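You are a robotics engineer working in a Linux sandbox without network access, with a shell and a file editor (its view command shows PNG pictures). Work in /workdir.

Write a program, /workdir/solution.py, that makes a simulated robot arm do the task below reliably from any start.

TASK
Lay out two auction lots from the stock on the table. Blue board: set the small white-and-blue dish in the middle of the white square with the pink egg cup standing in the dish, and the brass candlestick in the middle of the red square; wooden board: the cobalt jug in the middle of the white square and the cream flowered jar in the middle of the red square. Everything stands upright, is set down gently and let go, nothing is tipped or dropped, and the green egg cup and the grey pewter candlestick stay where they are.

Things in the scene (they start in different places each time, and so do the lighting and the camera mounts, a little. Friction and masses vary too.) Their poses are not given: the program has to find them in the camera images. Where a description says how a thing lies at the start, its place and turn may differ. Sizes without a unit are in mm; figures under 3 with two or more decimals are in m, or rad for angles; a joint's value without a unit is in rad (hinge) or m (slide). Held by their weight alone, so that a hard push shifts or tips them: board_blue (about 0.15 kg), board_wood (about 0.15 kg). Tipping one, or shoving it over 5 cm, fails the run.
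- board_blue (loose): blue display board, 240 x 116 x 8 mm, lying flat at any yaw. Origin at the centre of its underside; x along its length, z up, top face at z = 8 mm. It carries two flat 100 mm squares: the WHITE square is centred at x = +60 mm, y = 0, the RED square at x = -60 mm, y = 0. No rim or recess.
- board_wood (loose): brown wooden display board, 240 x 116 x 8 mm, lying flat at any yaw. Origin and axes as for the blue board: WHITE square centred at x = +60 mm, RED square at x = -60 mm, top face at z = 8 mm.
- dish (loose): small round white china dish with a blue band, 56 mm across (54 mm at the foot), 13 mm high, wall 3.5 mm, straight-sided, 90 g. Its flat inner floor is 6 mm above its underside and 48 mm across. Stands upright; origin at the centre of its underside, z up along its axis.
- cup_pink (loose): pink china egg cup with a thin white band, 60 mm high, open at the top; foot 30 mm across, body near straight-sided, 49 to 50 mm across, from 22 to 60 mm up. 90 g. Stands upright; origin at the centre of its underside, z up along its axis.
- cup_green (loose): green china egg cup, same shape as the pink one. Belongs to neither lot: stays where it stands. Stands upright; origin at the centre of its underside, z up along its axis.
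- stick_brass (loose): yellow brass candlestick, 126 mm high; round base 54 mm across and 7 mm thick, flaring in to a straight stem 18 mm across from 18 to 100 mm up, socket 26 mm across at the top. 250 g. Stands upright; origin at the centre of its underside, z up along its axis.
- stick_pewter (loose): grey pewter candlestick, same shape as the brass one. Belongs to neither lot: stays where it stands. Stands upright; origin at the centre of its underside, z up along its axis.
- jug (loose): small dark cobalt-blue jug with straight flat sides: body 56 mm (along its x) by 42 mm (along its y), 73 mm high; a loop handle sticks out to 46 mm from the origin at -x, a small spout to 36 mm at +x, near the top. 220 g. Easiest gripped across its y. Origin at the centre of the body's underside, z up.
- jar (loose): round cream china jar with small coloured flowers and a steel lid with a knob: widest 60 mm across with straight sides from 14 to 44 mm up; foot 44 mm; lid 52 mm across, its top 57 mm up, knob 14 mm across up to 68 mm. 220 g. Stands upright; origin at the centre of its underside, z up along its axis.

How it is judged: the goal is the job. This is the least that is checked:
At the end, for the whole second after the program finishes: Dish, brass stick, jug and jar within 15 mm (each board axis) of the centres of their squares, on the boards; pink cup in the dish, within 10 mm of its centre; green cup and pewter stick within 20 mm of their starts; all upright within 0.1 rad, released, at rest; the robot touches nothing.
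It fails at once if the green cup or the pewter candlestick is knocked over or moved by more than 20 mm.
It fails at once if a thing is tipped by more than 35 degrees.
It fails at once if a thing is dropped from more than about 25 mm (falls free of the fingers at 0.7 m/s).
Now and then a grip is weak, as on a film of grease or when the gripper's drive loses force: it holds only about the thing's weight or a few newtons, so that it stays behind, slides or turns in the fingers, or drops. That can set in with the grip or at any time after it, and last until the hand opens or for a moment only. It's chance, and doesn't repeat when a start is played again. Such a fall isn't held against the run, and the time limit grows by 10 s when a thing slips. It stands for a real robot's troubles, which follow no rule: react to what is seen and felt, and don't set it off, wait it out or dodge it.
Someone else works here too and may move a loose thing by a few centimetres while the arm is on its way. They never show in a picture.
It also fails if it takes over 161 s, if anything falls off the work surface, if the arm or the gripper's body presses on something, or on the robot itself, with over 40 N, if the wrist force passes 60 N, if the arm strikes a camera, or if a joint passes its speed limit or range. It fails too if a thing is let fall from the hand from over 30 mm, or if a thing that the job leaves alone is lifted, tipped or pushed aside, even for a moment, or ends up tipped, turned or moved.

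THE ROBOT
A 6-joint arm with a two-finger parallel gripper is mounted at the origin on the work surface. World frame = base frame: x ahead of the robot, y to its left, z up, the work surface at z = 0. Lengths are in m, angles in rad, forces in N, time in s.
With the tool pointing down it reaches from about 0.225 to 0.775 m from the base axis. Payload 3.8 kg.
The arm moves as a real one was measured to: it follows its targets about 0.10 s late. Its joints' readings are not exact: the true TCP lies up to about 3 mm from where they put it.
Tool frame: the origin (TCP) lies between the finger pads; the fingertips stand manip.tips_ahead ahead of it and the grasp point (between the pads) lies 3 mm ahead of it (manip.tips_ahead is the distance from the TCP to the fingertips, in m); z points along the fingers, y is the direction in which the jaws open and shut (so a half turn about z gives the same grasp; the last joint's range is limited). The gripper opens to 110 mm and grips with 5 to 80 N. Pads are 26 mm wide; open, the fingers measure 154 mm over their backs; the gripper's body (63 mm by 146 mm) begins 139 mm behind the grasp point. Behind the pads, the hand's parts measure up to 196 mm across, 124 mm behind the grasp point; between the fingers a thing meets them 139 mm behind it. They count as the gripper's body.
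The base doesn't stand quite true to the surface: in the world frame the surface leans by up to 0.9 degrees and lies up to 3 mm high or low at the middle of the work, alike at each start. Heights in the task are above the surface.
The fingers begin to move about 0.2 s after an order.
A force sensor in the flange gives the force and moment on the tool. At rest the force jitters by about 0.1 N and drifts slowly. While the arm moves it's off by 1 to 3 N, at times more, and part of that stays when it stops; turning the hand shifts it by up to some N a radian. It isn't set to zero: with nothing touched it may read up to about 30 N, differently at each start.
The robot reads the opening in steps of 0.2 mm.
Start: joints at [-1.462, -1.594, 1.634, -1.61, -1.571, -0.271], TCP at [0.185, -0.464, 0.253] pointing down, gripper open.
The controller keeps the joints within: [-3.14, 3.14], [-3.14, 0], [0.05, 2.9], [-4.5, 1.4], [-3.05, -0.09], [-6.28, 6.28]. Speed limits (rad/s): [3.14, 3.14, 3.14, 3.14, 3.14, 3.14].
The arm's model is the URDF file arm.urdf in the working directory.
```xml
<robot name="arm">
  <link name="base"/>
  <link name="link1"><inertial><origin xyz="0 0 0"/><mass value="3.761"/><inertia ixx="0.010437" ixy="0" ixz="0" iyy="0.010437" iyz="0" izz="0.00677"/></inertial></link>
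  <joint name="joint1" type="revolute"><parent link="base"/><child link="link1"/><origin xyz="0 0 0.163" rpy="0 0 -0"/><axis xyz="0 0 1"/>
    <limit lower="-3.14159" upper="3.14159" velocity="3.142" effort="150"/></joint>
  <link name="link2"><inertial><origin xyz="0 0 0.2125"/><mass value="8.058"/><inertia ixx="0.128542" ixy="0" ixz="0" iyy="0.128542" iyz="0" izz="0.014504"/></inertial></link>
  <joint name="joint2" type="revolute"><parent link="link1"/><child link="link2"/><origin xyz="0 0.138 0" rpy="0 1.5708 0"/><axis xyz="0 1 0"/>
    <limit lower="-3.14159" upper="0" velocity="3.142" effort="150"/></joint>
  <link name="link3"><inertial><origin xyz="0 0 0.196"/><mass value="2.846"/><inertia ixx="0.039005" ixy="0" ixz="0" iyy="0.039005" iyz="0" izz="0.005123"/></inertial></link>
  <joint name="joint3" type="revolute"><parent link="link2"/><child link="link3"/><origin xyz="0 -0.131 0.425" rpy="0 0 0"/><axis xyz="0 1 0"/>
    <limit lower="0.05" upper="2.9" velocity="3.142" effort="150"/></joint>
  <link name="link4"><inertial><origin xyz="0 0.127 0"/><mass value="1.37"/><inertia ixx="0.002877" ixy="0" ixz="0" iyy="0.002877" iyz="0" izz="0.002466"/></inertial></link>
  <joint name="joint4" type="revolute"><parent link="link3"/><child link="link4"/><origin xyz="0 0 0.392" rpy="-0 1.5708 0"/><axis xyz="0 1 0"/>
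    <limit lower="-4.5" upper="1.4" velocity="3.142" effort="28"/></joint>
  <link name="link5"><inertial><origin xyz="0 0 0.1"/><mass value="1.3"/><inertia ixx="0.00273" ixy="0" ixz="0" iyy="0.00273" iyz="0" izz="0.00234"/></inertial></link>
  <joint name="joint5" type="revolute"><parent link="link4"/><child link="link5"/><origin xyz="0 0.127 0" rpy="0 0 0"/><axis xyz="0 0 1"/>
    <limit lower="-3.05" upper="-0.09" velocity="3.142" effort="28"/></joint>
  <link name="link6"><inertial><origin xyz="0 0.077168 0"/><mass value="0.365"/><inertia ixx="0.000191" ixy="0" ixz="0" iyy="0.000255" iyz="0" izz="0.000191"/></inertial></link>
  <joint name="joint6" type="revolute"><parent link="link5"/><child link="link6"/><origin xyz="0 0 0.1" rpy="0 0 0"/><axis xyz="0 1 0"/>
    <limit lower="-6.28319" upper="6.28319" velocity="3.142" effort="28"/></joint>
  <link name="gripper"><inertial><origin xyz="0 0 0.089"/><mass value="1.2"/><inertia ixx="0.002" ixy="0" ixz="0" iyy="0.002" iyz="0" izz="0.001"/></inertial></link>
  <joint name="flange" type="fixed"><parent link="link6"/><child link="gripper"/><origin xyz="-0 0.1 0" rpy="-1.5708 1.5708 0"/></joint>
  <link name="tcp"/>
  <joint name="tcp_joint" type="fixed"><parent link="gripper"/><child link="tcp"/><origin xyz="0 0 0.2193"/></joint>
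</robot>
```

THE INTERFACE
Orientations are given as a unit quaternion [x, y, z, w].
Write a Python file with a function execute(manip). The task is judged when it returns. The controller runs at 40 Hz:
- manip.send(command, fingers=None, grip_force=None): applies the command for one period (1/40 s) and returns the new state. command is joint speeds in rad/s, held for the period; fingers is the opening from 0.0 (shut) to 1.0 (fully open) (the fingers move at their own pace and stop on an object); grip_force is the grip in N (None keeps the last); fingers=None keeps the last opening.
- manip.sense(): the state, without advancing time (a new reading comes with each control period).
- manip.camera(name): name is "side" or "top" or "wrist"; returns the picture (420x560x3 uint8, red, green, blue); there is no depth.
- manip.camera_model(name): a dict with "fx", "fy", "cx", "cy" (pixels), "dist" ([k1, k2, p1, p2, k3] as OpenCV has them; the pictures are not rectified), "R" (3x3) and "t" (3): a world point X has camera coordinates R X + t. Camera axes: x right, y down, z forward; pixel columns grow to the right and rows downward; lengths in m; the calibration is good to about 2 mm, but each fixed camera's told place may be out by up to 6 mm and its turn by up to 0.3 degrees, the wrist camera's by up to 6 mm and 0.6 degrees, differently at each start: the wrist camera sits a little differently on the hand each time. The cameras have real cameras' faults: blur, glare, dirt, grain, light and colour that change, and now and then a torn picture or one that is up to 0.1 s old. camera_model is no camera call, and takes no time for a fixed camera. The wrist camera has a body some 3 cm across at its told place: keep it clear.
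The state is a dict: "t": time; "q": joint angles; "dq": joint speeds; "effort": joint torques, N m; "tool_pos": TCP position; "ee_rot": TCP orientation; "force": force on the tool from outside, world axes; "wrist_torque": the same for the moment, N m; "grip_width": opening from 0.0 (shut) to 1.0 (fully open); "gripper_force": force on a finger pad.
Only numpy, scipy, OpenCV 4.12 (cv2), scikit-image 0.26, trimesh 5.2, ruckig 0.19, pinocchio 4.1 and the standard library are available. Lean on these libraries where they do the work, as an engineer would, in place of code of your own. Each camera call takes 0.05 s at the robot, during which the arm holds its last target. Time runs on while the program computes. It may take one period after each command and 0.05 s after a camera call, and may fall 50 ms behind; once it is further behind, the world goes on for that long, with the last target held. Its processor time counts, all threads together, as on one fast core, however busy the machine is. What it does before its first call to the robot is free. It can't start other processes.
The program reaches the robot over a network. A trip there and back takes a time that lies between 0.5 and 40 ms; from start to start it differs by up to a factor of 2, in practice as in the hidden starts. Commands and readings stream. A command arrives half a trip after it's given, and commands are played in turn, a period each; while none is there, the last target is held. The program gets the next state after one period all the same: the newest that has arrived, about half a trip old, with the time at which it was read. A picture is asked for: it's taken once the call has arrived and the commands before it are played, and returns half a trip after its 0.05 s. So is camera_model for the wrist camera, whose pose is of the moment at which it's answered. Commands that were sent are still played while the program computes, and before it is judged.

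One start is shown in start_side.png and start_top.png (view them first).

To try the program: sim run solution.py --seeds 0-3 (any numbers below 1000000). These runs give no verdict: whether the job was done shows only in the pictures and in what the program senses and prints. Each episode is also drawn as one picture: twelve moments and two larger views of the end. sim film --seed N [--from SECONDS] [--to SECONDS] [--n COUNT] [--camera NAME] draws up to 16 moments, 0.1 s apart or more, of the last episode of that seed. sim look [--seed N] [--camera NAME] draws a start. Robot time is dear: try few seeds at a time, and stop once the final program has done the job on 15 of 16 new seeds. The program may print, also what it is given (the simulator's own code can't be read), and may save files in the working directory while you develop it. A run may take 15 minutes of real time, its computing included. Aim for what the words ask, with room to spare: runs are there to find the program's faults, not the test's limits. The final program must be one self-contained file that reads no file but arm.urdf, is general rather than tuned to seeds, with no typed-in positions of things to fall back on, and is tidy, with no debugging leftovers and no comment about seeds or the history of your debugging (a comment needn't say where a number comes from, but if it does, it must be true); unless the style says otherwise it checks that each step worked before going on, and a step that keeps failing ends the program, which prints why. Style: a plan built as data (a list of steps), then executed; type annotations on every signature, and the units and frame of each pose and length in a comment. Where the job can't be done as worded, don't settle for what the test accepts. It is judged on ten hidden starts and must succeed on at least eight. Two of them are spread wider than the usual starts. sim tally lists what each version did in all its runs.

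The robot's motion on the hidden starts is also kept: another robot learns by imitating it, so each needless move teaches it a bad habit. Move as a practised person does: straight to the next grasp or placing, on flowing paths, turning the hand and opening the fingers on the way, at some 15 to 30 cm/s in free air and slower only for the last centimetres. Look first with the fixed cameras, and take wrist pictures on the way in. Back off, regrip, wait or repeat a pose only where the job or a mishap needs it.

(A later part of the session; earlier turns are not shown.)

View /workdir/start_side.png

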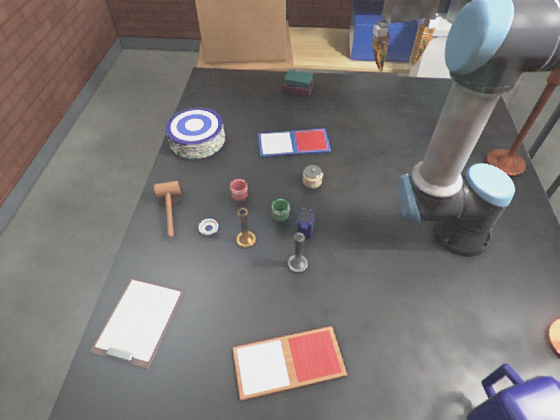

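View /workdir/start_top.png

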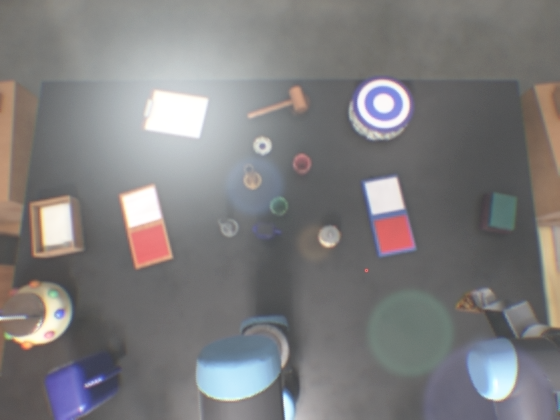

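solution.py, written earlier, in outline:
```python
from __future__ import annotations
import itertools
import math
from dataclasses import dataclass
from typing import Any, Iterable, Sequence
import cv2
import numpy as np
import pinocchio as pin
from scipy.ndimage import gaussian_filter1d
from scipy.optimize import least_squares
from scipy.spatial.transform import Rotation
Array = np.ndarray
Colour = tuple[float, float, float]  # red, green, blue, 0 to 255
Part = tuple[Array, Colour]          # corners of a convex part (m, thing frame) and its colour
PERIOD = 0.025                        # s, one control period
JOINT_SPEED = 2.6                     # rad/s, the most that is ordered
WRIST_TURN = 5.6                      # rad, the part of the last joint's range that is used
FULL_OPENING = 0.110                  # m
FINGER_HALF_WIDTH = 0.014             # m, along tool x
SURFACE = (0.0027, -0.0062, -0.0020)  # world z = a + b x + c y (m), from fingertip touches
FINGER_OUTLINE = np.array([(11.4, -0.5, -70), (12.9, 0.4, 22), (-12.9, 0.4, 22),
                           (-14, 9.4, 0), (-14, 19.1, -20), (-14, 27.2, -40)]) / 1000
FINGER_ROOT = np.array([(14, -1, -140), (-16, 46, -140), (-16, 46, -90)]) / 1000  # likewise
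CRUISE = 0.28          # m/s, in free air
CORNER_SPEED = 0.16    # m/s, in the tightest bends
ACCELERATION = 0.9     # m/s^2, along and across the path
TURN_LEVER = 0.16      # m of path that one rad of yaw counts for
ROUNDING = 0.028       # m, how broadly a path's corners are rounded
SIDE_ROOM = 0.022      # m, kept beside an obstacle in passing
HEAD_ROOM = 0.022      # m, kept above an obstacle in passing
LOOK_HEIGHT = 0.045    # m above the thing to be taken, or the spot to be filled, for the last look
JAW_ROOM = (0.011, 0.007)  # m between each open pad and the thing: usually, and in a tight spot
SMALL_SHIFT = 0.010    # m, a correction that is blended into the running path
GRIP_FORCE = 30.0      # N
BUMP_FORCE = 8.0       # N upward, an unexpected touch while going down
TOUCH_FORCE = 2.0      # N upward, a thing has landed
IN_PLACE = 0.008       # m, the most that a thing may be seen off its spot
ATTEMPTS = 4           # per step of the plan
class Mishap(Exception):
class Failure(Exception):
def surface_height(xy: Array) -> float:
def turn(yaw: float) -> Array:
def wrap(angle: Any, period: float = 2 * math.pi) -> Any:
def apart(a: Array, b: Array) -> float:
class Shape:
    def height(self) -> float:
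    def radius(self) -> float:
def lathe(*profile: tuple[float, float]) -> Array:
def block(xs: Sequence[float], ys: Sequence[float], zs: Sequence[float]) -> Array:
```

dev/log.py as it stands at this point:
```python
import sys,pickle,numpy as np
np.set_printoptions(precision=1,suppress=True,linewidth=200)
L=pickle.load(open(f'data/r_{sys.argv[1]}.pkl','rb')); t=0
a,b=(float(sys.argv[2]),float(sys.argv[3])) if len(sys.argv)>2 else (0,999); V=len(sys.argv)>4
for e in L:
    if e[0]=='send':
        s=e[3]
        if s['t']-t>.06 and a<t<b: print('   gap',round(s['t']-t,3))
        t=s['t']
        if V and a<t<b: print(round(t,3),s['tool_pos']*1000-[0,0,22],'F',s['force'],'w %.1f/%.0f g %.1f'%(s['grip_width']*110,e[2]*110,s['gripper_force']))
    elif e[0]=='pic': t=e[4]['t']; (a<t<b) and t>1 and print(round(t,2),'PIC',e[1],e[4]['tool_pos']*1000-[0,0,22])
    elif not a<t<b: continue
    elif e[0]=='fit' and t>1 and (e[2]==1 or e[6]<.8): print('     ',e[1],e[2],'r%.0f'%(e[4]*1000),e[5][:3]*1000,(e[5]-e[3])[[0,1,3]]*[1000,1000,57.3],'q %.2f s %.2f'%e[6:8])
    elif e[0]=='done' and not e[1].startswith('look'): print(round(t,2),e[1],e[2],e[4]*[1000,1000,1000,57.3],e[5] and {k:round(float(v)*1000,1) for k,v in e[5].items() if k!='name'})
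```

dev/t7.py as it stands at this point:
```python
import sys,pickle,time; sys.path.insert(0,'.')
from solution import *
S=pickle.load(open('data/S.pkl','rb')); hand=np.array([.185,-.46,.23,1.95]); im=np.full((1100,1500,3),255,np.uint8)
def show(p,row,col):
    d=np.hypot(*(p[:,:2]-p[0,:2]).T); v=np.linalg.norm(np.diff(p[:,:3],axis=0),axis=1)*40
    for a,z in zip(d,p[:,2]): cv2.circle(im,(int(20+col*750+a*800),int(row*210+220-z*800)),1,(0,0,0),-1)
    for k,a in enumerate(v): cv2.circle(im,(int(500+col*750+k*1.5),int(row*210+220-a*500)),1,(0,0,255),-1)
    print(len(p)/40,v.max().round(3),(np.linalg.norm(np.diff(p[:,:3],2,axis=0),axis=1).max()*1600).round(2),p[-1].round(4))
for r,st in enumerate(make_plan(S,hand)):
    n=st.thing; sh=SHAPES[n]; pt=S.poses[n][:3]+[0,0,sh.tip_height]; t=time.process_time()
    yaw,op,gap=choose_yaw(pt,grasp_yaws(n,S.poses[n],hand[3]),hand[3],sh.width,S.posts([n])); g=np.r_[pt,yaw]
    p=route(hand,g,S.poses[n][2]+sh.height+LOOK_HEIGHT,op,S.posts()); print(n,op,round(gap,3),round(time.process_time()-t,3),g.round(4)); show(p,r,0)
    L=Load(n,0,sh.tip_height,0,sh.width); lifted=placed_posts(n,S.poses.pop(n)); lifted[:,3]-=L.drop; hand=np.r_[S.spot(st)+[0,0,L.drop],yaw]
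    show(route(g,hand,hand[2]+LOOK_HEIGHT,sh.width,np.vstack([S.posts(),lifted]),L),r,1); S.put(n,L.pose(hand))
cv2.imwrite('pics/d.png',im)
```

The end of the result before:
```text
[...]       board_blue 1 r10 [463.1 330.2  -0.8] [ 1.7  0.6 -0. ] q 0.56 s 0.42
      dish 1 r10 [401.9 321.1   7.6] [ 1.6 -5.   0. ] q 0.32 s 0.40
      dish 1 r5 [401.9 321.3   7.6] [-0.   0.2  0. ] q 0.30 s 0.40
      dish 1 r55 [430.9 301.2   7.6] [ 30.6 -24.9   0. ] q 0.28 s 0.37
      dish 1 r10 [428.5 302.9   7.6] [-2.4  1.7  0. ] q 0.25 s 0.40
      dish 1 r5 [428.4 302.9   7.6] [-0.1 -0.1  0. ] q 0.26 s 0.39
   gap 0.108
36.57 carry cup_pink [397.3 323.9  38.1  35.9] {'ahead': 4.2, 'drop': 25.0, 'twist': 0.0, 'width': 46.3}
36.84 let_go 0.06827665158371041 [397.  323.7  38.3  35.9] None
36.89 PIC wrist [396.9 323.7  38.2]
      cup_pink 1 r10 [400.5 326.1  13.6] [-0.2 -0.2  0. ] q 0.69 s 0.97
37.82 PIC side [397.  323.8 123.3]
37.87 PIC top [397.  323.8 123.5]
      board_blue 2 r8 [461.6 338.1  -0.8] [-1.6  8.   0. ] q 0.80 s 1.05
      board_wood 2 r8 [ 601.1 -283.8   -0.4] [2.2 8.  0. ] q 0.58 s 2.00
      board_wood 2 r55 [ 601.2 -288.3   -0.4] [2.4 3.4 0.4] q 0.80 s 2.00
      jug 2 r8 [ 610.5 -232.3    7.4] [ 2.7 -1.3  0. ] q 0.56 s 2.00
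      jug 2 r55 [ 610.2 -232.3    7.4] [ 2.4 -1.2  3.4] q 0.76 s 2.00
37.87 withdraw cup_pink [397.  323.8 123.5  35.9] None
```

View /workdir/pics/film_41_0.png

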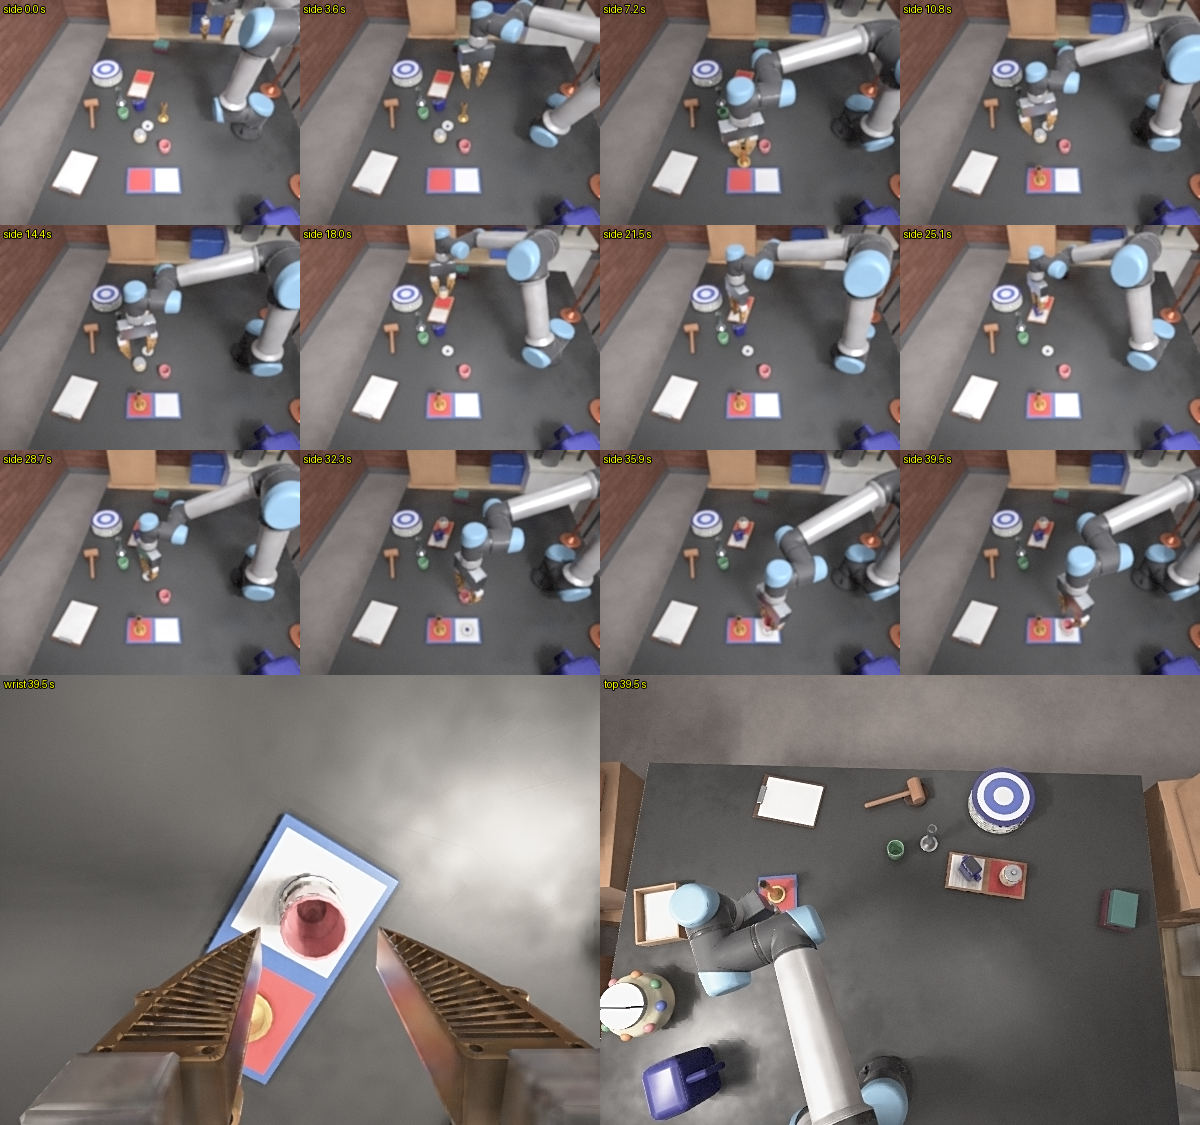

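```bash
cd /workdir; python dev/log.py 668004 11.2 12.7 v | grep -v '^      '; python dev/log.py 668004 30.6 31.4 v| grep -v '^      ';  python dev/log.py 794044 | grep -v '^   '
cat > dev/wp.py <<'E'
import sys,pickle; sys.path.insert(0,'.')
from solution import *
L=pickle.load(open(f'data/r_{sys.argv[1]}.pkl','rb')); a,b=float(sys.argv[2]),float(sys.argv[3]); T=[]; im=None
for e in L:
    if e[0]=='pic':
        im=None
        if e[1]=='wrist' and a<e[4]['t']<b: im=e[2].copy(); T.append(im); cv2.putText(im,'%.2f'%e[4]['t'],(5,15),0,.5,(255,255,0))
    if e[0]=='wview': cam=Camera(**e[1])
    if e[0]=='put' and im is not None:
        for P in placed_parts(e[1],e[2]): cv2.polylines(im,[cv2.convexHull((cam.project(P)*16).astype(np.int32))],True,(0,255,0),1,cv2.LINE_AA,4)
T=[t[40:360,80:500] for t in T][:20]; T+=[T[0]*0]*(-len(T)%4)
cv2.imwrite('pics/d.png',np.vstack([np.hstack(T[k:k+4]) for k in range(0,len(T),4)])[...,::-1])
E
python dev/wp.py 668004 10 40
```

View /workdir/pics/d.png

```text
11.217 [553.4 112.8  17.2] F [  3.    7.2 -12.5] w 82.0/82 g 0.0
11.242 [553.4 112.8  16.4] F [  3.3   7.  -12. ] w 82.0/82 g 0.0
11.24 reach_for jar [553.4 112.8  16.4 111.8] None
11.267 [553.4 112.8  15.8] F [  3.    6.9 -11.5] w 82.0/78 g 0.0
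11.292 [553.4 112.8  15.4] F [  3.    6.7 -11.6] w 82.0/73 g 0.0
11.317 [553.4 112.8  15.2] F [  3.1   6.7 -11.5] w 82.0/69 g 0.0
11.342 [553.4 112.8  15.1] F [  3.2   7.1 -11.5] w 82.0/65 g 0.0
11.367 [553.5 112.8  15.1] F [  3.    6.9 -11.2] w 82.0/60 g 0.0
11.392 [553.5 112.8  15. ] F [  3.2   6.9 -11.1] w 82.0/56 g 0.0
11.417 [553.5 112.8  15. ] F [  3.1   6.7 -11.2] w 82.0/0 g 0.0
11.47 PIC side [553.5 112.8  15. ]
11.53 PIC top [553.5 112.8  15. ]
11.55 [553.5 112.8  15.1] F [  3.4   7.2 -11.1] w 68.9/0 g 0.0
11.575 [553.5 112.8  15. ] F [  3.2   6.9 -11.2] w 64.9/0 g 0.0
11.6 [553.5 112.8  15.1] F [  3.2   6.8 -11.7] w 60.6/0 g 0.7
11.625 [553.5 112.8  15.1] F [ 1.4  6.7 -9.7] w 56.8/0 g 29.9
11.68 PIC wrist [553.5 112.8  15.1]
11.68 grip jar [553.5 112.8  15.1 111.8] {'ahead': 5.9, 'drop': 16.0, 'twist': 0.0, 'width': 56.8}
   gap 0.183
11.858 [553.5 112.8  15.1] F [  3.3   7.1 -10.7] w 56.8/0 g 18.6
11.883 [553.5 112.8  15.1] F [  3.2   6.8 -11. ] w 56.8/0 g 17.9
11.908 [553.5 112.8  15.1] F [  3.4   6.8 -11.2] w 56.8/0 g 17.6
11.933 [553.5 112.8  15.1] F [  3.9   6.9 -12.4] w 56.8/0 g 17.5
11.958 [553.4 112.8  15.2] F [  3.8   6.9 -13.1] w 56.8/0 g 17.5
11.983 [553.4 112.8  15.5] F [  3.8   6.8 -13. ] w 56.8/0 g 17.5
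12.008 [553.3 112.8  16. ] F [  3.7   6.5 -13.8] w 56.8/0 g 17.5
12.033 [553.3 112.8  16.8] F [  3.7   6.5 -14.1] w 56.8/0 g 17.5
12.058 [553.2 112.8  18. ] F [  3.9   7.4 -14.4] w 56.6/0 g 17.5
12.083 [553.2 112.8  19.6] F [  3.9   7.1 -14.2] w 56.6/0 g 17.5
12.108 [553.2 112.8  21.8] F [  3.9   7.  -14.1] w 56.4/0 g 17.5
12.133 [553.2 112.8  24.4] F [  3.6   6.9 -14.8] w 56.2/0 g 17.5
12.158 [553.2 112.8  27.6] F [  3.5   7.3 -14.7] w 56.0/0 g 17.5
12.183 [553.2 112.7  31.1] F [  3.7   7.  -13.8] w 55.6/0 g 17.4
12.208 [553.2 112.7  35. ] F [  3.3   6.3 -13.3] w 55.0/0 g 17.4
12.233 [553.3 112.6  39. ] F [  3.1   7.1 -13. ] w 53.8/0 g 17.4
12.258 [553.4 112.4  43.2] F [ 0.9  7.8 -3. ] w 50.3/0 g 16.7
12.283 [553.7 112.2  47.8] F [ 3.3  6.4 -9.1] w 46.9/0 g 17.3
12.308 [553.8 111.9  52. ] F [  4.2   5.7 -12.1] w 45.3/0 g 16.6
12.333 [553.8 111.5  56. ] F [  4.3   7.8 -10.1] w 30.7/0 g 0.0
12.358 [553.9 111.3  59.6] F [  6.4   7.9 -11.5] w 18.2/0 g 1.0
12.383 [554.1 111.   62.7] F [  3.2   7.3 -10.7] w 10.7/0 g 0.0
12.408 [554.1 110.7  65.3] F [  3.1   7.4 -10.8] w 6.3/0 g 0.0
12.433 [554.2 110.5  67.1] F [  3.6   7.2 -10.2] w 3.6/82 g 0.0
12.458 [554.2 110.3  68.3] F [  3.3   7.1 -10.6] w 2.2/82 g 0.0
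12.483 [554.1 110.2  69. ] F [  4.    7.1 -10.8] w 1.2/82 g 0.0
12.508 [554.1 110.2  69.4] F [  4.    7.4 -11.5] w 0.8/82 g 0.0
12.533 [554.  110.1  69.6] F [  3.9   7.4 -11.5] w 0.4/82 g 0.0
12.558 [553.9 110.1  69.7] F [  3.8   7.2 -11.8] w 0.4/82 g 0.0
12.583 [553.9 110.1  69.7] F [  4.    7.2 -11.9] w 0.4/82 g 0.0
12.608 [553.9 110.1  69.8] F [  3.9   7.1 -11.8] w 0.4/82 g 0.0
12.633 [553.8 110.1  69.8] F [  3.8   7.3 -11.6] w 3.4/82 g 0.0
12.658 [553.8 110.1  69.8] F [  4.1   7.2 -11.6] w 9.5/82 g 0.0
12.683 [553.8 110.1  69.7] F [  3.9   7.1 -12. ] w 17.4/82 g 0.0
30.625 [399.2 325.3  20.4] F [  8.9  -0.4 -12.7] w 49.3/0 g 30.0
30.65 [399.1 325.3  19.1] F [  9.3   0.1 -12.4] w 49.3/0 g 30.0
30.675 [399.1 325.2  17.9] F [  9.4  -0.  -11.9] w 49.3/0 g 30.0
30.7 [399.  325.2  16.8] F [  9.6   0.3 -11.9] w 49.3/0 g 30.0
30.725 [399.  325.3  15.9] F [  9.2   0.5 -12.1] w 49.3/0 g 30.0
30.75 [399.  325.3  15. ] F [  8.9   0.5 -11.9] w 49.3/0 g 30.0
30.775 [399.  325.3  14.3] F [  9.6   0.4 -12. ] w 49.3/0 g 30.0
30.8 [399.  325.3  13.6] F [  9.6   0.1 -12. ] w 49.3/0 g 30.0
30.825 [399.  325.3  12.9] F [  9.7   0.1 -11.6] w 49.3/0 g 30.0
30.85 [399.  325.3  12.4] F [  9.9   0.3 -11.8] w 49.3/0 g 30.0
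30.875 [399.  325.3  11.9] F [  9.4  -0.1 -11.7] w 49.3/0 g 30.0
30.9 [399.  325.3  11.4] F [  9.6  -0.1 -11.6] w 49.3/0 g 30.0
30.925 [399.  325.3  10.9] F [  9.4  -0.1 -11.6] w 49.3/0 g 30.0
30.95 [399.  325.3  10.5] F [  9.3   0.  -11.4] w 49.3/0 g 30.0
30.975 [399.  325.3  10.1] F [  9.3  -0.1 -11.7] w 49.3/0 g 30.0
31.0 [399.  325.3   9.7] F [  9.6  -0.1 -11.7] w 49.3/0 g 30.0
31.025 [399.  325.3   9.3] F [ 8.5 -0.7 -5.4] w 49.3/0 g 30.0
31.05 [399.2 325.4   9.1] F [ 7.8 -0.7 -1.1] w 49.3/0 g 30.0
31.075 [399.4 325.5   9. ] F [ 7.1 -1.1  2.6] w 49.3/0 g 30.0
31.07 carry dish [399.4 325.5   9.   35.9] {'ahead': 1.2, 'drop': 2.0, 'twist': 0.0, 'width': 49.3}
31.1 [399.5 325.5   9. ] F [ 7.4 -0.7  1.5] w 49.3/71 g 30.0
31.125 [399.5 325.5   9.1] F [ 8.4 -0.5 -3.1] w 49.3/71 g 30.0
31.15 [399.4 325.5   9.2] F [ 9.4 -0.1 -6.2] w 49.3/71 g 30.0
31.175 [399.4 325.5   9.3] F [10.2  0.6 -8.2] w 49.3/71 g 30.0
31.2 [399.4 325.5   9.4] F [10.2  0.4 -8.7] w 49.3/71 g 30.0
31.225 [399.4 325.5   9.4] F [10.3  0.3 -8.7] w 49.3/71 g 30.0
31.25 [399.3 325.5   9.4] F [10.4  0.3 -9.1] w 49.3/71 g 30.0
31.275 [399.3 325.5   9.4] F [10.4  0.4 -9. ] w 49.3/71 g 30.0
31.3 [399.3 325.5   9.4] F [10.1  0.3 -9.4] w 52.3/71 g 3.6
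31.325 [399.2 325.4   9.3] F [  9.8   0.  -11.3] w 58.4/71 g 0.0
31.35 [399.1 325.4   9.2] F [  9.7  -0.  -11.2] w 63.7/71 g 0.0
31.35 let_go 0.07130787330316743 [399.1 325.4   9.2  35.9] None
4.44 PIC wrist [608.5 -37.  145.5]
5.51 reach_for jar [616.6 -35.4  16.4 111.8] None
5.73 PIC side [616.8 -35.4  14.9]
5.78 PIC top [616.8 -35.4  14.9]
5.94 PIC wrist [616.8 -35.4  14.9]
5.94 grip jar [616.8 -35.4  14.9 111.8] {'ahead': 1.4, 'drop': 16.0, 'twist': 0.0, 'width': 56.6}
8.65 PIC wrist [457.2 433.6  76.8]
9.57 carry jar [452.2 446.1  22.6 111.8] {'ahead': 1.4, 'drop': 16.0, 'twist': 0.0, 'width': 56.6}
9.85 let_go 0.07858280542986425 [452.1 446.   22.7 111.8] None
9.9 PIC wrist [452.1 446.   22.7]
12.1 PIC wrist [619.9  98.7 176.7]
12.97 reach_for stick_brass [619.9  91.5  69.7 111.8] None
13.2 PIC side [620.   91.5  68.7]
13.25 PIC top [620.   91.5  68.7]
13.43 PIC wrist [620.   91.5  68.7]
13.43 grip stick_brass [620.   91.5  68.7 111.8] {'ahead': 6.1, 'drop': 70.0, 'twist': 0.0, 'width': 22.4}
15.9 PIC wrist [ 437.4 -297.3  133. ]
16.98 carry stick_brass [ 435.4 -309.8   81.8  111.8] {'ahead': 6.1, 'drop': 75.3, 'twist': 0.0, 'width': 22.4}
17.27 let_go 0.0444310407239819 [ 435.2 -309.7   81.9  111.8] None
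17.33 PIC wrist [ 435.2 -309.7   81.9]
19.08 PIC wrist [ 592.5 -133.6  125.2]
19.86 reach_for jug [ 601.5 -127.8   30.5  139. ] None
20.08 PIC side [ 601.7 -127.8   29.2]
20.13 PIC top [ 601.7 -127.8   29.2]
20.28 PIC wrist [ 601.7 -127.8   29.2]
20.28 grip jug [ 601.7 -127.8   29.2  139. ] {'ahead': 2.5, 'drop': 30.0, 'twist': 0.0, 'width': 40.4}
21.44 let_go 0.064 [ 600.9 -119.9  102.6  139. ] None
22.24 PIC wrist [ 601.  -119.9  161.9]
22.24 recover jug [ 601.  -119.9  161.9  139. ] None
22.57 PIC wrist [ 601.1 -121.4  149.9]
23.32 reach_for jug [ 600.6 -127.1   30.7  139.3] None
23.54 PIC side [ 600.8 -127.2   29.2]
23.59 PIC top [ 600.8 -127.2   29.2]
23.75 PIC wrist [ 600.8 -127.2   29.3]
23.75 grip jug [ 600.8 -127.2   29.3  139.3] {'ahead': 1.9, 'drop': 30.0, 'twist': 0.0, 'width': 40.4}
26.45 PIC wrist [552.7 372.4  89.1]
27.47 carry jug [558.  376.9  36.2 139.3] {'ahead': 1.9, 'drop': 30.0, 'twist': 0.0, 'width': 40.4}
27.74 let_go 0.062416289592760174 [557.9 376.8  36.3 139.3] None
27.79 PIC wrist [557.9 376.8  36.3]
29.29 PIC wrist [651.7 208.3  63.2]
29.87 reach_for dish [658.8 197.    1.1 139.3] None
30.09 PIC side [658.9 197.    0.2]
30.14 PIC top [658.9 197.    0.2]
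30.32 PIC wrist [659.  197.    0.2]
30.32 grip dish [659.  197.    0.2 139.3] {'ahead': 5.7, 'drop': 2.0, 'twist': 0.0, 'width': 49.1}
33.23 PIC wrist [ 327.9 -262.8   64.3]
34.13 carry dish [ 320.3 -271.8   10.6  139.3] {'ahead': 5.7, 'drop': 2.0, 'twist': 0.0, 'width': 49.1}
34.41 let_go 0.07110579185520362 [ 320.2 -271.6   10.9  139.3] None
34.46 PIC wrist [ 320.1 -271.5   10.8]
35.67 PIC wrist [ 428.5 -301.9  183.8]
36.52 reach_for stick_brass [ 438.  -305.1   80.1  139.3] None
36.74 PIC side [ 438.  -305.2   78.6]
36.79 PIC top [ 438.1 -305.2   78.6]
36.97 PIC wrist [ 438.  -305.1   78.5]
36.97 grip stick_brass [ 438.  -305.1   78.5  139.3] {'ahead': 2.1, 'drop': 69.9, 'twist': 0.0, 'width': 19.4}
37.77 PIC wrist [ 435.1 -307.6  139.3]
38.88 carry stick_brass [ 433.2 -302.1   78.   139.3] {'ahead': 2.1, 'drop': 69.9, 'twist': 0.0, 'width': 19.4}
39.15 let_go 0.041399819004524885 [ 433.1 -301.9   78.3  139.3] None
39.2 PIC wrist [ 433.1 -301.8   78.2]
40.58 PIC wrist [ 336.2 -267.5   76.9]
41.08 PIC wrist [ 326.7 -265.    63.8]
41.62 reach_for dish [ 320.  -261.7   12.8  139.3] None
41.86 PIC side [ 320.1 -261.8   11.2]
41.91 PIC top [ 320.1 -261.8   11.2]
42.06 PIC wrist [ 320.1 -261.8   11.2]
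42.06 grip dish [ 320.1 -261.8   11.2  139.3] {'ahead': -3.9, 'drop': 2.0, 'twist': 0.0, 'width': 49.3}
42.75 PIC wrist [ 319.1 -260.9   49.9]
43.62 carry dish [ 316.3 -257.9   10.7  139.3] {'ahead': -3.9, 'drop': 2.0, 'twist': 0.0, 'width': 49.3}
43.9 let_go 0.07130787330316743 [ 316.2 -257.7   10.9  139.3] None
43.95 PIC wrist [ 316.1 -257.6   10.9]
45.73 PIC wrist [495.  -33.2 115.2]
46.42 reach_for cup_pink [502.3 -29.2  25.8  89.3] None
46.65 PIC side [502.4 -29.2  24.6]
46.7 PIC top [502.4 -29.2  24.6]
46.85 PIC wrist [502.4 -29.2  24.6]
46.85 grip cup_pink [502.4 -29.2  24.6  89.3] {'ahead': -0.4, 'drop': 25.0, 'twist': 0.0, 'width': 46.3}
49.33 PIC wrist [ 322.7 -255.5   91.1]
50.23 carry cup_pink [ 315.  -266.3   39.8   89.3] {'ahead': -0.4, 'drop': 25.0, 'twist': 0.0, 'width': 46.3}
50.51 let_go 0.06827665158371041 [ 314.9 -266.1   40.    89.3] None
50.56 PIC wrist [ 314.9 -266.    40. ]
51.48 PIC side [ 314.9 -266.1  125. ]
51.53 PIC top [ 314.9 -266.1  125.2]
51.53 withdraw cup_pink [ 314.9 -266.1  125.2   89.3] None
```

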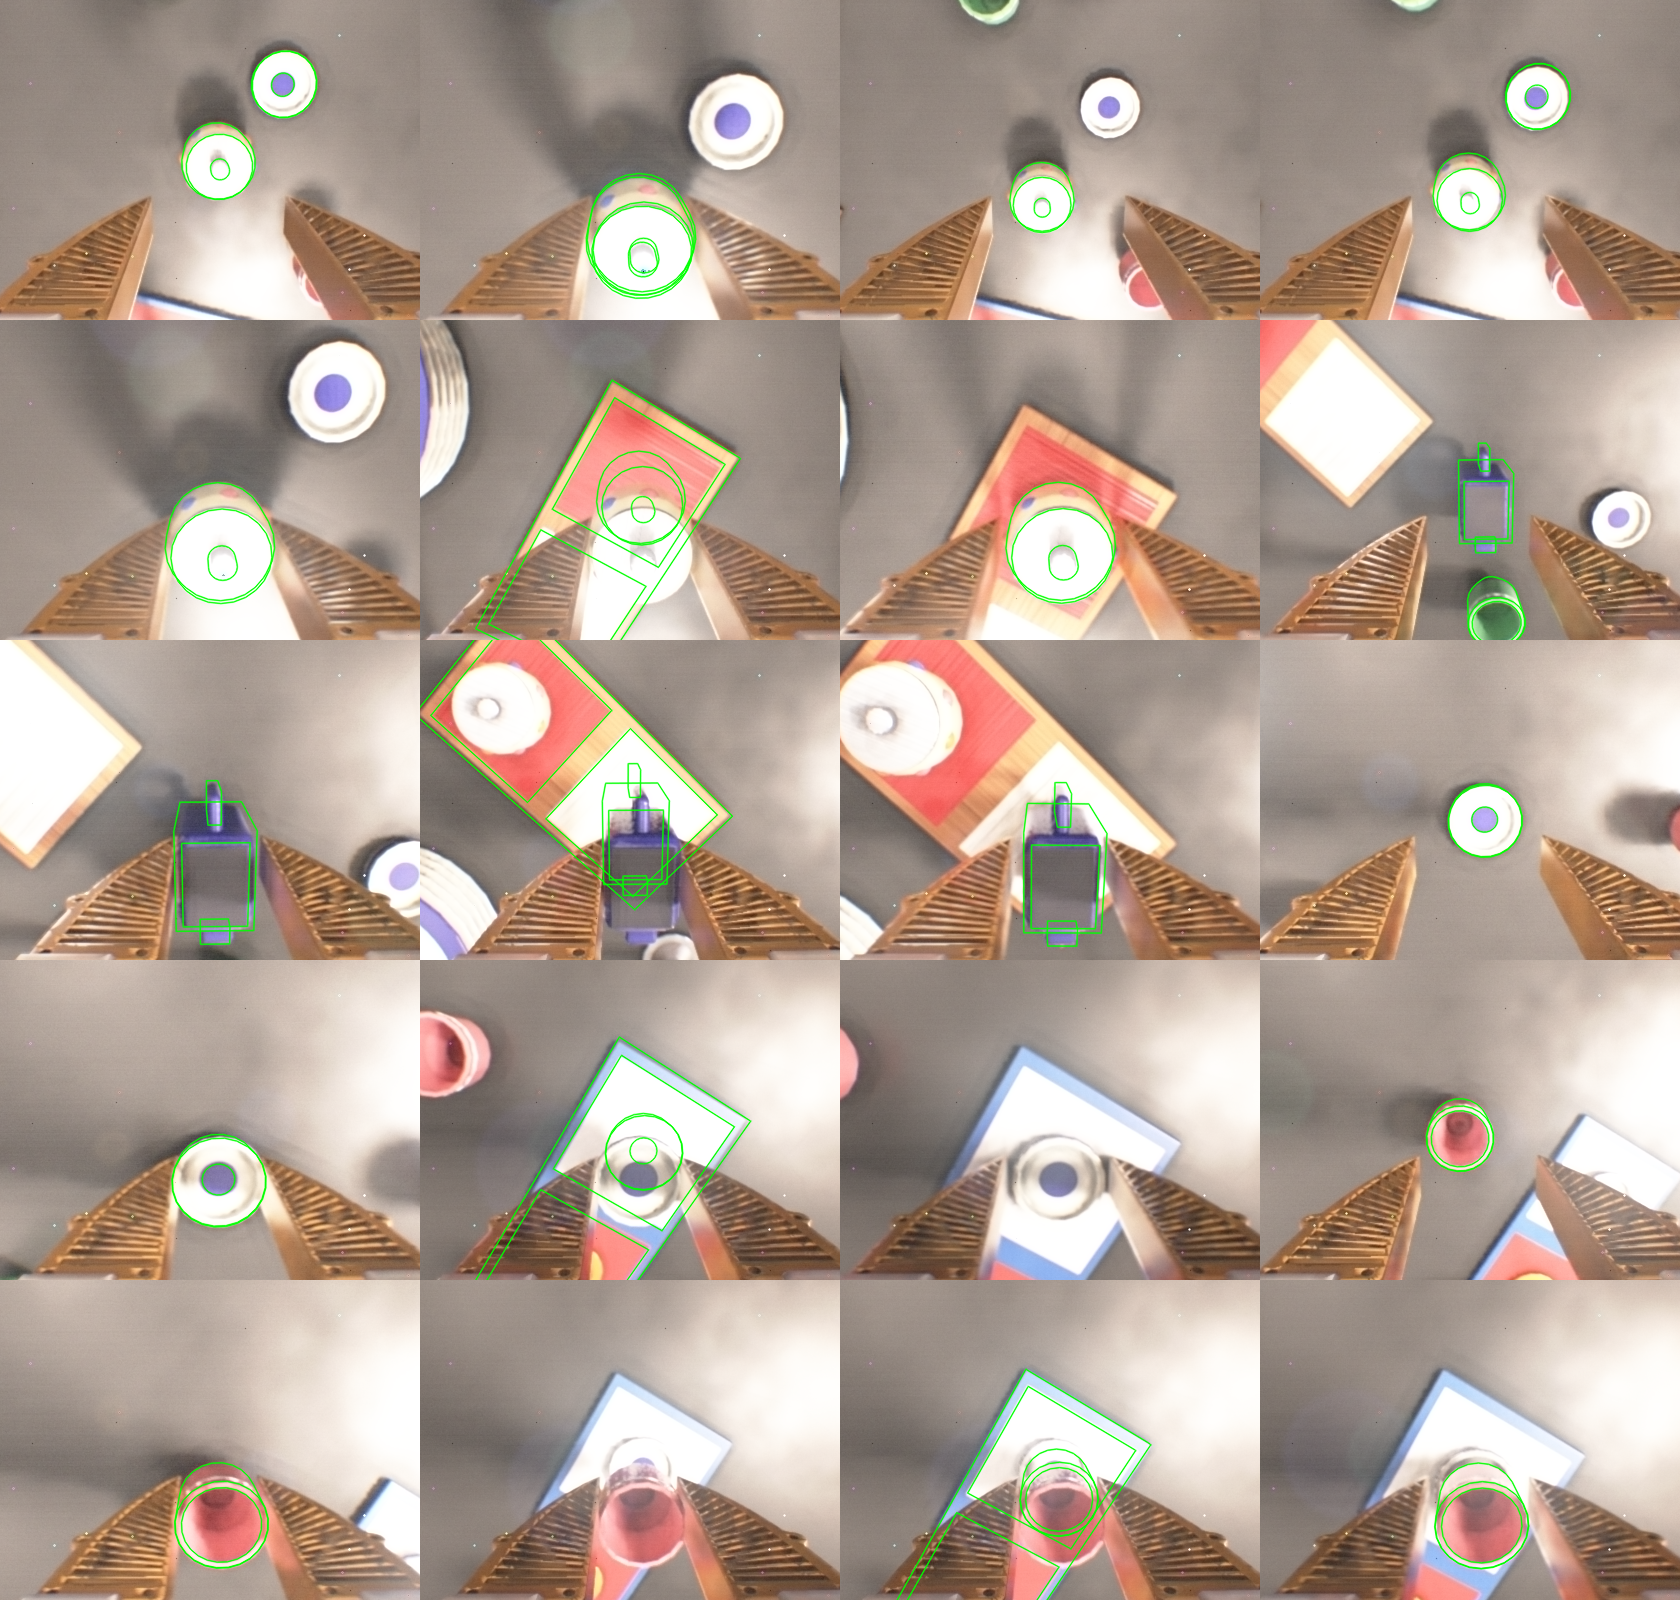

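```bash
cd /workdir; python dev/log.py 794044 20.1 21.2 v | grep -v '^      '; python dev/log.py 794044 | grep -A3 -E '^(15.9|33.23|37.77|16.98|36.97)' ; cat > dev/tim.py <<'E'
import sys,pickle; sys.path.insert(0,'.')
from solution import *
np.set_printoptions(precision=2,suppress=True,linewidth=200)
for tag in sys.argv[1:]:
  L=pickle.load(open(f'data/r_{tag}.pkl','rb')); print(tag)
  S=[e[3] for e in L if e[0]=='send']; g=np.array([s['gripper_force'] for s in S]); print(np.unique(g[g>3].round(),return_counts=True))
  last=None
  for k,e in enumerate(L):
    if e[0]=='pic' and e[1]=='wrist': pic=e
    if e[0]=='done' and e[1]=='look_at_stock': last=(pic,e[6][e[2]],e[2])
    if e[0]=='done' and e[1]=='grip':
        p,est,n=last; h=e[4]; true=h[:2]+e[5]['ahead']*np.array([np.cos(h[3]),np.sin(h[3])])
        d=p[4]['tool_pos']-p[3]['tool_pos']
        print(n,'dt %.3f'%(p[4]['t']-p[3]['t']),'moved',d*1000,'err',(est[:2]-true)*1000,'tool',np.r_[est[:2]-true,0]@turn(h[3])*1000,'yaw',np.degrees(h[3]).round(), 'dyaw',np.degrees((Rotation.from_quat(p[4]['ee_rot'])*Rotation.from_quat(p[3]['ee_rot']).inv()).as_rotvec()[2]).round(1))
E
python dev/tim.py 668004 794044
```

```text
20.13 PIC top [ 601.7 -127.8   29.2]
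20.158 [ 601.7 -127.9   29.2] F [ 0.1 -8.5 -2.8] w 52.3/0 g 0.8
20.183 [ 601.6 -127.9   29.2] F [ 2.4 -4.6 -2.7] w 48.3/0 g 0.0
20.208 [ 601.6 -127.9   29.2] F [ 2.3 -4.7 -2.6] w 44.3/0 g 0.0
20.233 [ 601.7 -127.8   29.2] F [ 2.8 -4.9 -2.5] w 40.4/0 g 30.3
20.28 PIC wrist [ 601.7 -127.8   29.2]
20.28 grip jug [ 601.7 -127.8   29.2  139. ] {'ahead': 2.5, 'drop': 30.0, 'twist': 0.0, 'width': 40.4}
   gap 0.133
20.417 [ 601.7 -127.8   29.2] F [ 2.7 -4.7 -2.6] w 40.6/0 g 25.5
20.442 [ 601.7 -127.9   29.2] F [ 2.7 -4.8 -2.7] w 40.8/0 g 20.2
20.467 [ 601.7 -127.9   29.3] F [ 2.7 -5.1 -3.2] w 41.0/0 g 18.7
20.492 [ 601.7 -127.9   29.3] F [ 2.8 -5.2 -3.6] w 41.0/0 g 18.1
20.517 [ 601.6 -127.8   29.4] F [ 2.4 -5.  -4.3] w 41.0/0 g 18.0
20.542 [ 601.5 -127.8   29.6] F [ 2.9 -4.9 -4.6] w 41.0/0 g 17.9
20.567 [ 601.5 -127.8   30.1] F [ 2.8 -5.2 -5.2] w 41.0/0 g 17.9
20.592 [ 601.4 -127.7   30.9] F [ 2.7 -5.4 -5.4] w 41.0/0 g 17.9
20.617 [ 601.4 -127.7   32.1] F [ 2.3 -5.4 -6.2] w 41.0/0 g 17.9
20.642 [ 601.3 -127.7   33.7] F [ 2.2 -4.7 -6.1] w 41.0/0 g 17.9
20.667 [ 601.3 -127.6   35.9] F [ 2.4 -4.8 -6.2] w 41.0/0 g 17.9
20.692 [ 601.3 -127.6   38.6] F [ 2.1 -5.1 -5.8] w 40.8/0 g 17.9
20.717 [ 601.3 -127.5   41.8] F [ 2.8 -5.2 -6.1] w 40.8/0 g 17.9
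20.742 [ 601.3 -127.5   45.5] F [ 2.2 -5.2 -6.2] w 40.6/0 g 17.9
20.767 [ 601.3 -127.4   49.6] F [ 2.5 -5.  -6. ] w 40.4/0 g 17.9
20.792 [ 601.4 -127.2   54. ] F [ 2.4 -4.4 -4.8] w 40.0/0 g 17.8
20.817 [ 601.4 -127.    58.6] F [ 2.2 -5.3 -5.7] w 39.6/0 g 17.9
20.842 [ 601.4 -126.8   63.4] F [ 2.8 -5.6 -5. ] w 39.0/0 g 17.8
20.867 [ 601.4 -126.4   68.2] F [ 2.1 -6.2 -5.4] w 37.6/0 g 17.5
20.892 [ 601.4 -125.9   73. ] F [ 2.1 -6.8 -3.5] w 24.7/0 g 0.0
20.917 [ 601.5 -125.3   78. ] F [ 2.  -6.  -3.8] w 14.5/0 g 0.0
20.942 [ 601.5 -124.6   82.8] F [ 2.4 -5.  -3.2] w 8.7/0 g 0.0
20.967 [ 601.5 -123.8   87.3] F [ 2.5 -5.2 -2.4] w 5.1/0 g 0.0
20.992 [ 601.5 -122.9   91.4] F [ 2.7 -4.5 -2.4] w 3.0/0 g 0.0
21.017 [ 601.5 -122.2   94.9] F [ 2.7 -4.7 -1.4] w 1.8/0 g 0.0
21.042 [ 601.4 -121.5   97.7] F [ 2.2 -4.7 -1.2] w 1.0/0 g 0.0
21.067 [ 601.4 -120.9   99.7] F [ 2.5 -4.6 -1.2] w 0.6/64 g 0.0
21.092 [ 601.4 -120.6  101.1] F [ 2.8 -4.8 -2. ] w 0.4/64 g 0.0
21.117 [ 601.3 -120.3  101.9] F [ 2.5 -4.5 -2.6] w 0.4/64 g 0.0
21.142 [ 601.2 -120.1  102.3] F [ 2.6 -4.8 -3.4] w 0.4/64 g 0.0
21.167 [ 601.1 -120.   102.5] F [ 2.8 -4.7 -3.5] w 0.4/64 g 0.0
21.192 [ 601.1 -120.   102.6] F [ 3.  -4.7 -3.5] w 0.4/64 g 0.0
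15.9 PIC wrist [ 437.4 -297.3  133. ]
      stick_brass 1 r16 [ 436.4 -294.    63. ] [ 1.2 -2.3  0. ] q 0.91 s 0.53
      board_blue 1 r10 [ 375.9 -284.7    1. ] [ 0.4 -5.8 -1.1] q 0.92 s 0.61
      board_blue 1 r5 [ 376.4 -284.2    1. ] [ 0.5  0.5 -0. ] q 0.94 s 0.61
--
16.98 carry stick_brass [ 435.4 -309.8   81.8  111.8] {'ahead': 6.1, 'drop': 75.3, 'twist': 0.0, 'width': 22.4}
17.27 let_go 0.0444310407239819 [ 435.2 -309.7   81.9  111.8] None
17.33 PIC wrist [ 435.2 -309.7   81.9]
      stick_brass 1 r10 [ 434.2 -303.3    8.6] [1.1 0.9 0. ] q 0.91 s 0.95
--
33.23 PIC wrist [ 327.9 -262.8   64.3]
      dish 1 r16 [ 324.  -259.9   62.3] [ 0.4 -0.8  0. ] q 0.70 s 0.68
      board_blue 1 r10 [ 372.2 -288.2    0.9] [-4.1 -4.  -0.8] q 0.83 s 0.68
      board_blue 1 r5 [ 372.2 -288.4    0.9] [-0.1 -0.2  0.1] q 0.83 s 0.68
--
36.97 PIC wrist [ 438.  -305.1   78.5]
      stick_brass 1 r10 [ 432.6 -301.8    8.6] [-5.4  3.4  0. ] q 0.89 s 0.51
      stick_brass 1 r5 [ 436.1 -304.2    8.6] [ 3.5 -2.4  0. ] q 0.89 s 0.54
      jug 2 r8 [558.5 382.8   6.5] [1.9 4.7 0. ] q 0.38 s 2.00
--
36.97 grip stick_brass [ 438.  -305.1   78.5  139.3] {'ahead': 2.1, 'drop': 69.9, 'twist': 0.0, 'width': 19.4}
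   gap 0.183
37.77 PIC wrist [ 435.1 -307.6  139.3]
      stick_brass 1 r16 [ 430.7 -305.1   69.4] [-2.9  1.1  0. ] q 0.89 s 0.52
      board_blue 1 r10 [ 375.2 -279.8    1. ] [3.1 8.6 0.4] q 0.72 s 0.48
      board_blue 1 r5 [ 375.  -280.3    1. ] [-0.2 -0.5 -0. ] q 0.72 s 0.48
668004
(array([ 4.,  6., 13., 17., 18., 19., 23., 28., 30.]), array([  1,   1,   1,  15,   3,   1,   1,   1, 584]))
stick_brass dt 0.050 moved [ 2.03  3.78 -6.28] err [ 0.14 -0.1 ] tool [-0.15 -0.09  0.  ] yaw 112.0 dyaw 0.0
jar dt 0.050 moved [ 0.43 -4.5  -6.75] err [ 2.16 -5.43] tool [-5.85  0.    0.  ] yaw 112.0 dyaw -0.0
jar dt 0.050 moved [ -0.45   4.32 -10.54] err [-1.11  2.82] tool [ 3.03 -0.01  0.  ] yaw 112.0 dyaw 0.0
jug dt 0.050 moved [-0.24  4.32 -5.14] err [-0.5  -0.36] tool [-0.62  0.01  0.  ] yaw 36.0 dyaw -1.3
dish dt 0.050 moved [-1.43  4.29 -6.63] err [-0.95 -0.69] tool [-1.17 -0.    0.  ] yaw 36.0 dyaw 0.0
cup_pink dt 0.050 moved [ 0.57 -4.62 -5.34] err [-3.41 -2.48] tool [-4.22 -0.01  0.  ] yaw 36.0 dyaw -0.0
794044
(array([ 3.,  4.,  5.,  7., 12., 16., 18., 19., 20., 23., 25., 26., 27., 30., 31.]), array([  3,   2,   1,   1,   1,   1,  16,   1,   2,   1,   1,   1,   1, 849,   1]))
jar dt 0.050 moved [ 1.87  2.06 -7.6 ] err [ 0.54 -1.35] tool [-1.45 -0.    0.  ] yaw 112.0 dyaw -0.0
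stick_brass dt 0.050 moved [ 1.9  -4.24 -5.63] err [ 2.24 -5.64] tool [-6.07  0.01  0.  ] yaw 112.0 dyaw -0.0
jug dt 0.050 moved [ 2.67  3.22 -6.58] err [ 1.86 -1.64] tool [-2.48  0.01  0.  ] yaw 139.0 dyaw 0.5
jug dt 0.050 moved [-0.07 -0.6  -5.54] err [ 1.4  -1.18] tool [-1.83 -0.02  0.  ] yaw 139.0 dyaw 0.1
dish dt 0.050 moved [ 1.93 -3.73 -7.04] err [ 4.29 -3.7 ] tool [-5.66  0.    0.  ] yaw 139.0 dyaw 0.0
stick_brass dt 0.058 moved [ 5.46 -1.32 -4.53] err [ 1.63 -1.43] tool [-2.16  0.02  0.  ] yaw 139.0 dyaw 0.0
dish dt 0.050 moved [-2.23  0.09  3.25] err [-2.93  2.53] tool [ 3.87 -0.01  0.  ] yaw 139.0 dyaw 0.0
cup_pink dt 0.050 moved [ 2.6   3.51 -7.77] err [0.01 0.41] tool [ 0.41 -0.01  0.  ] yaw 89.0 dyaw -0.7
```

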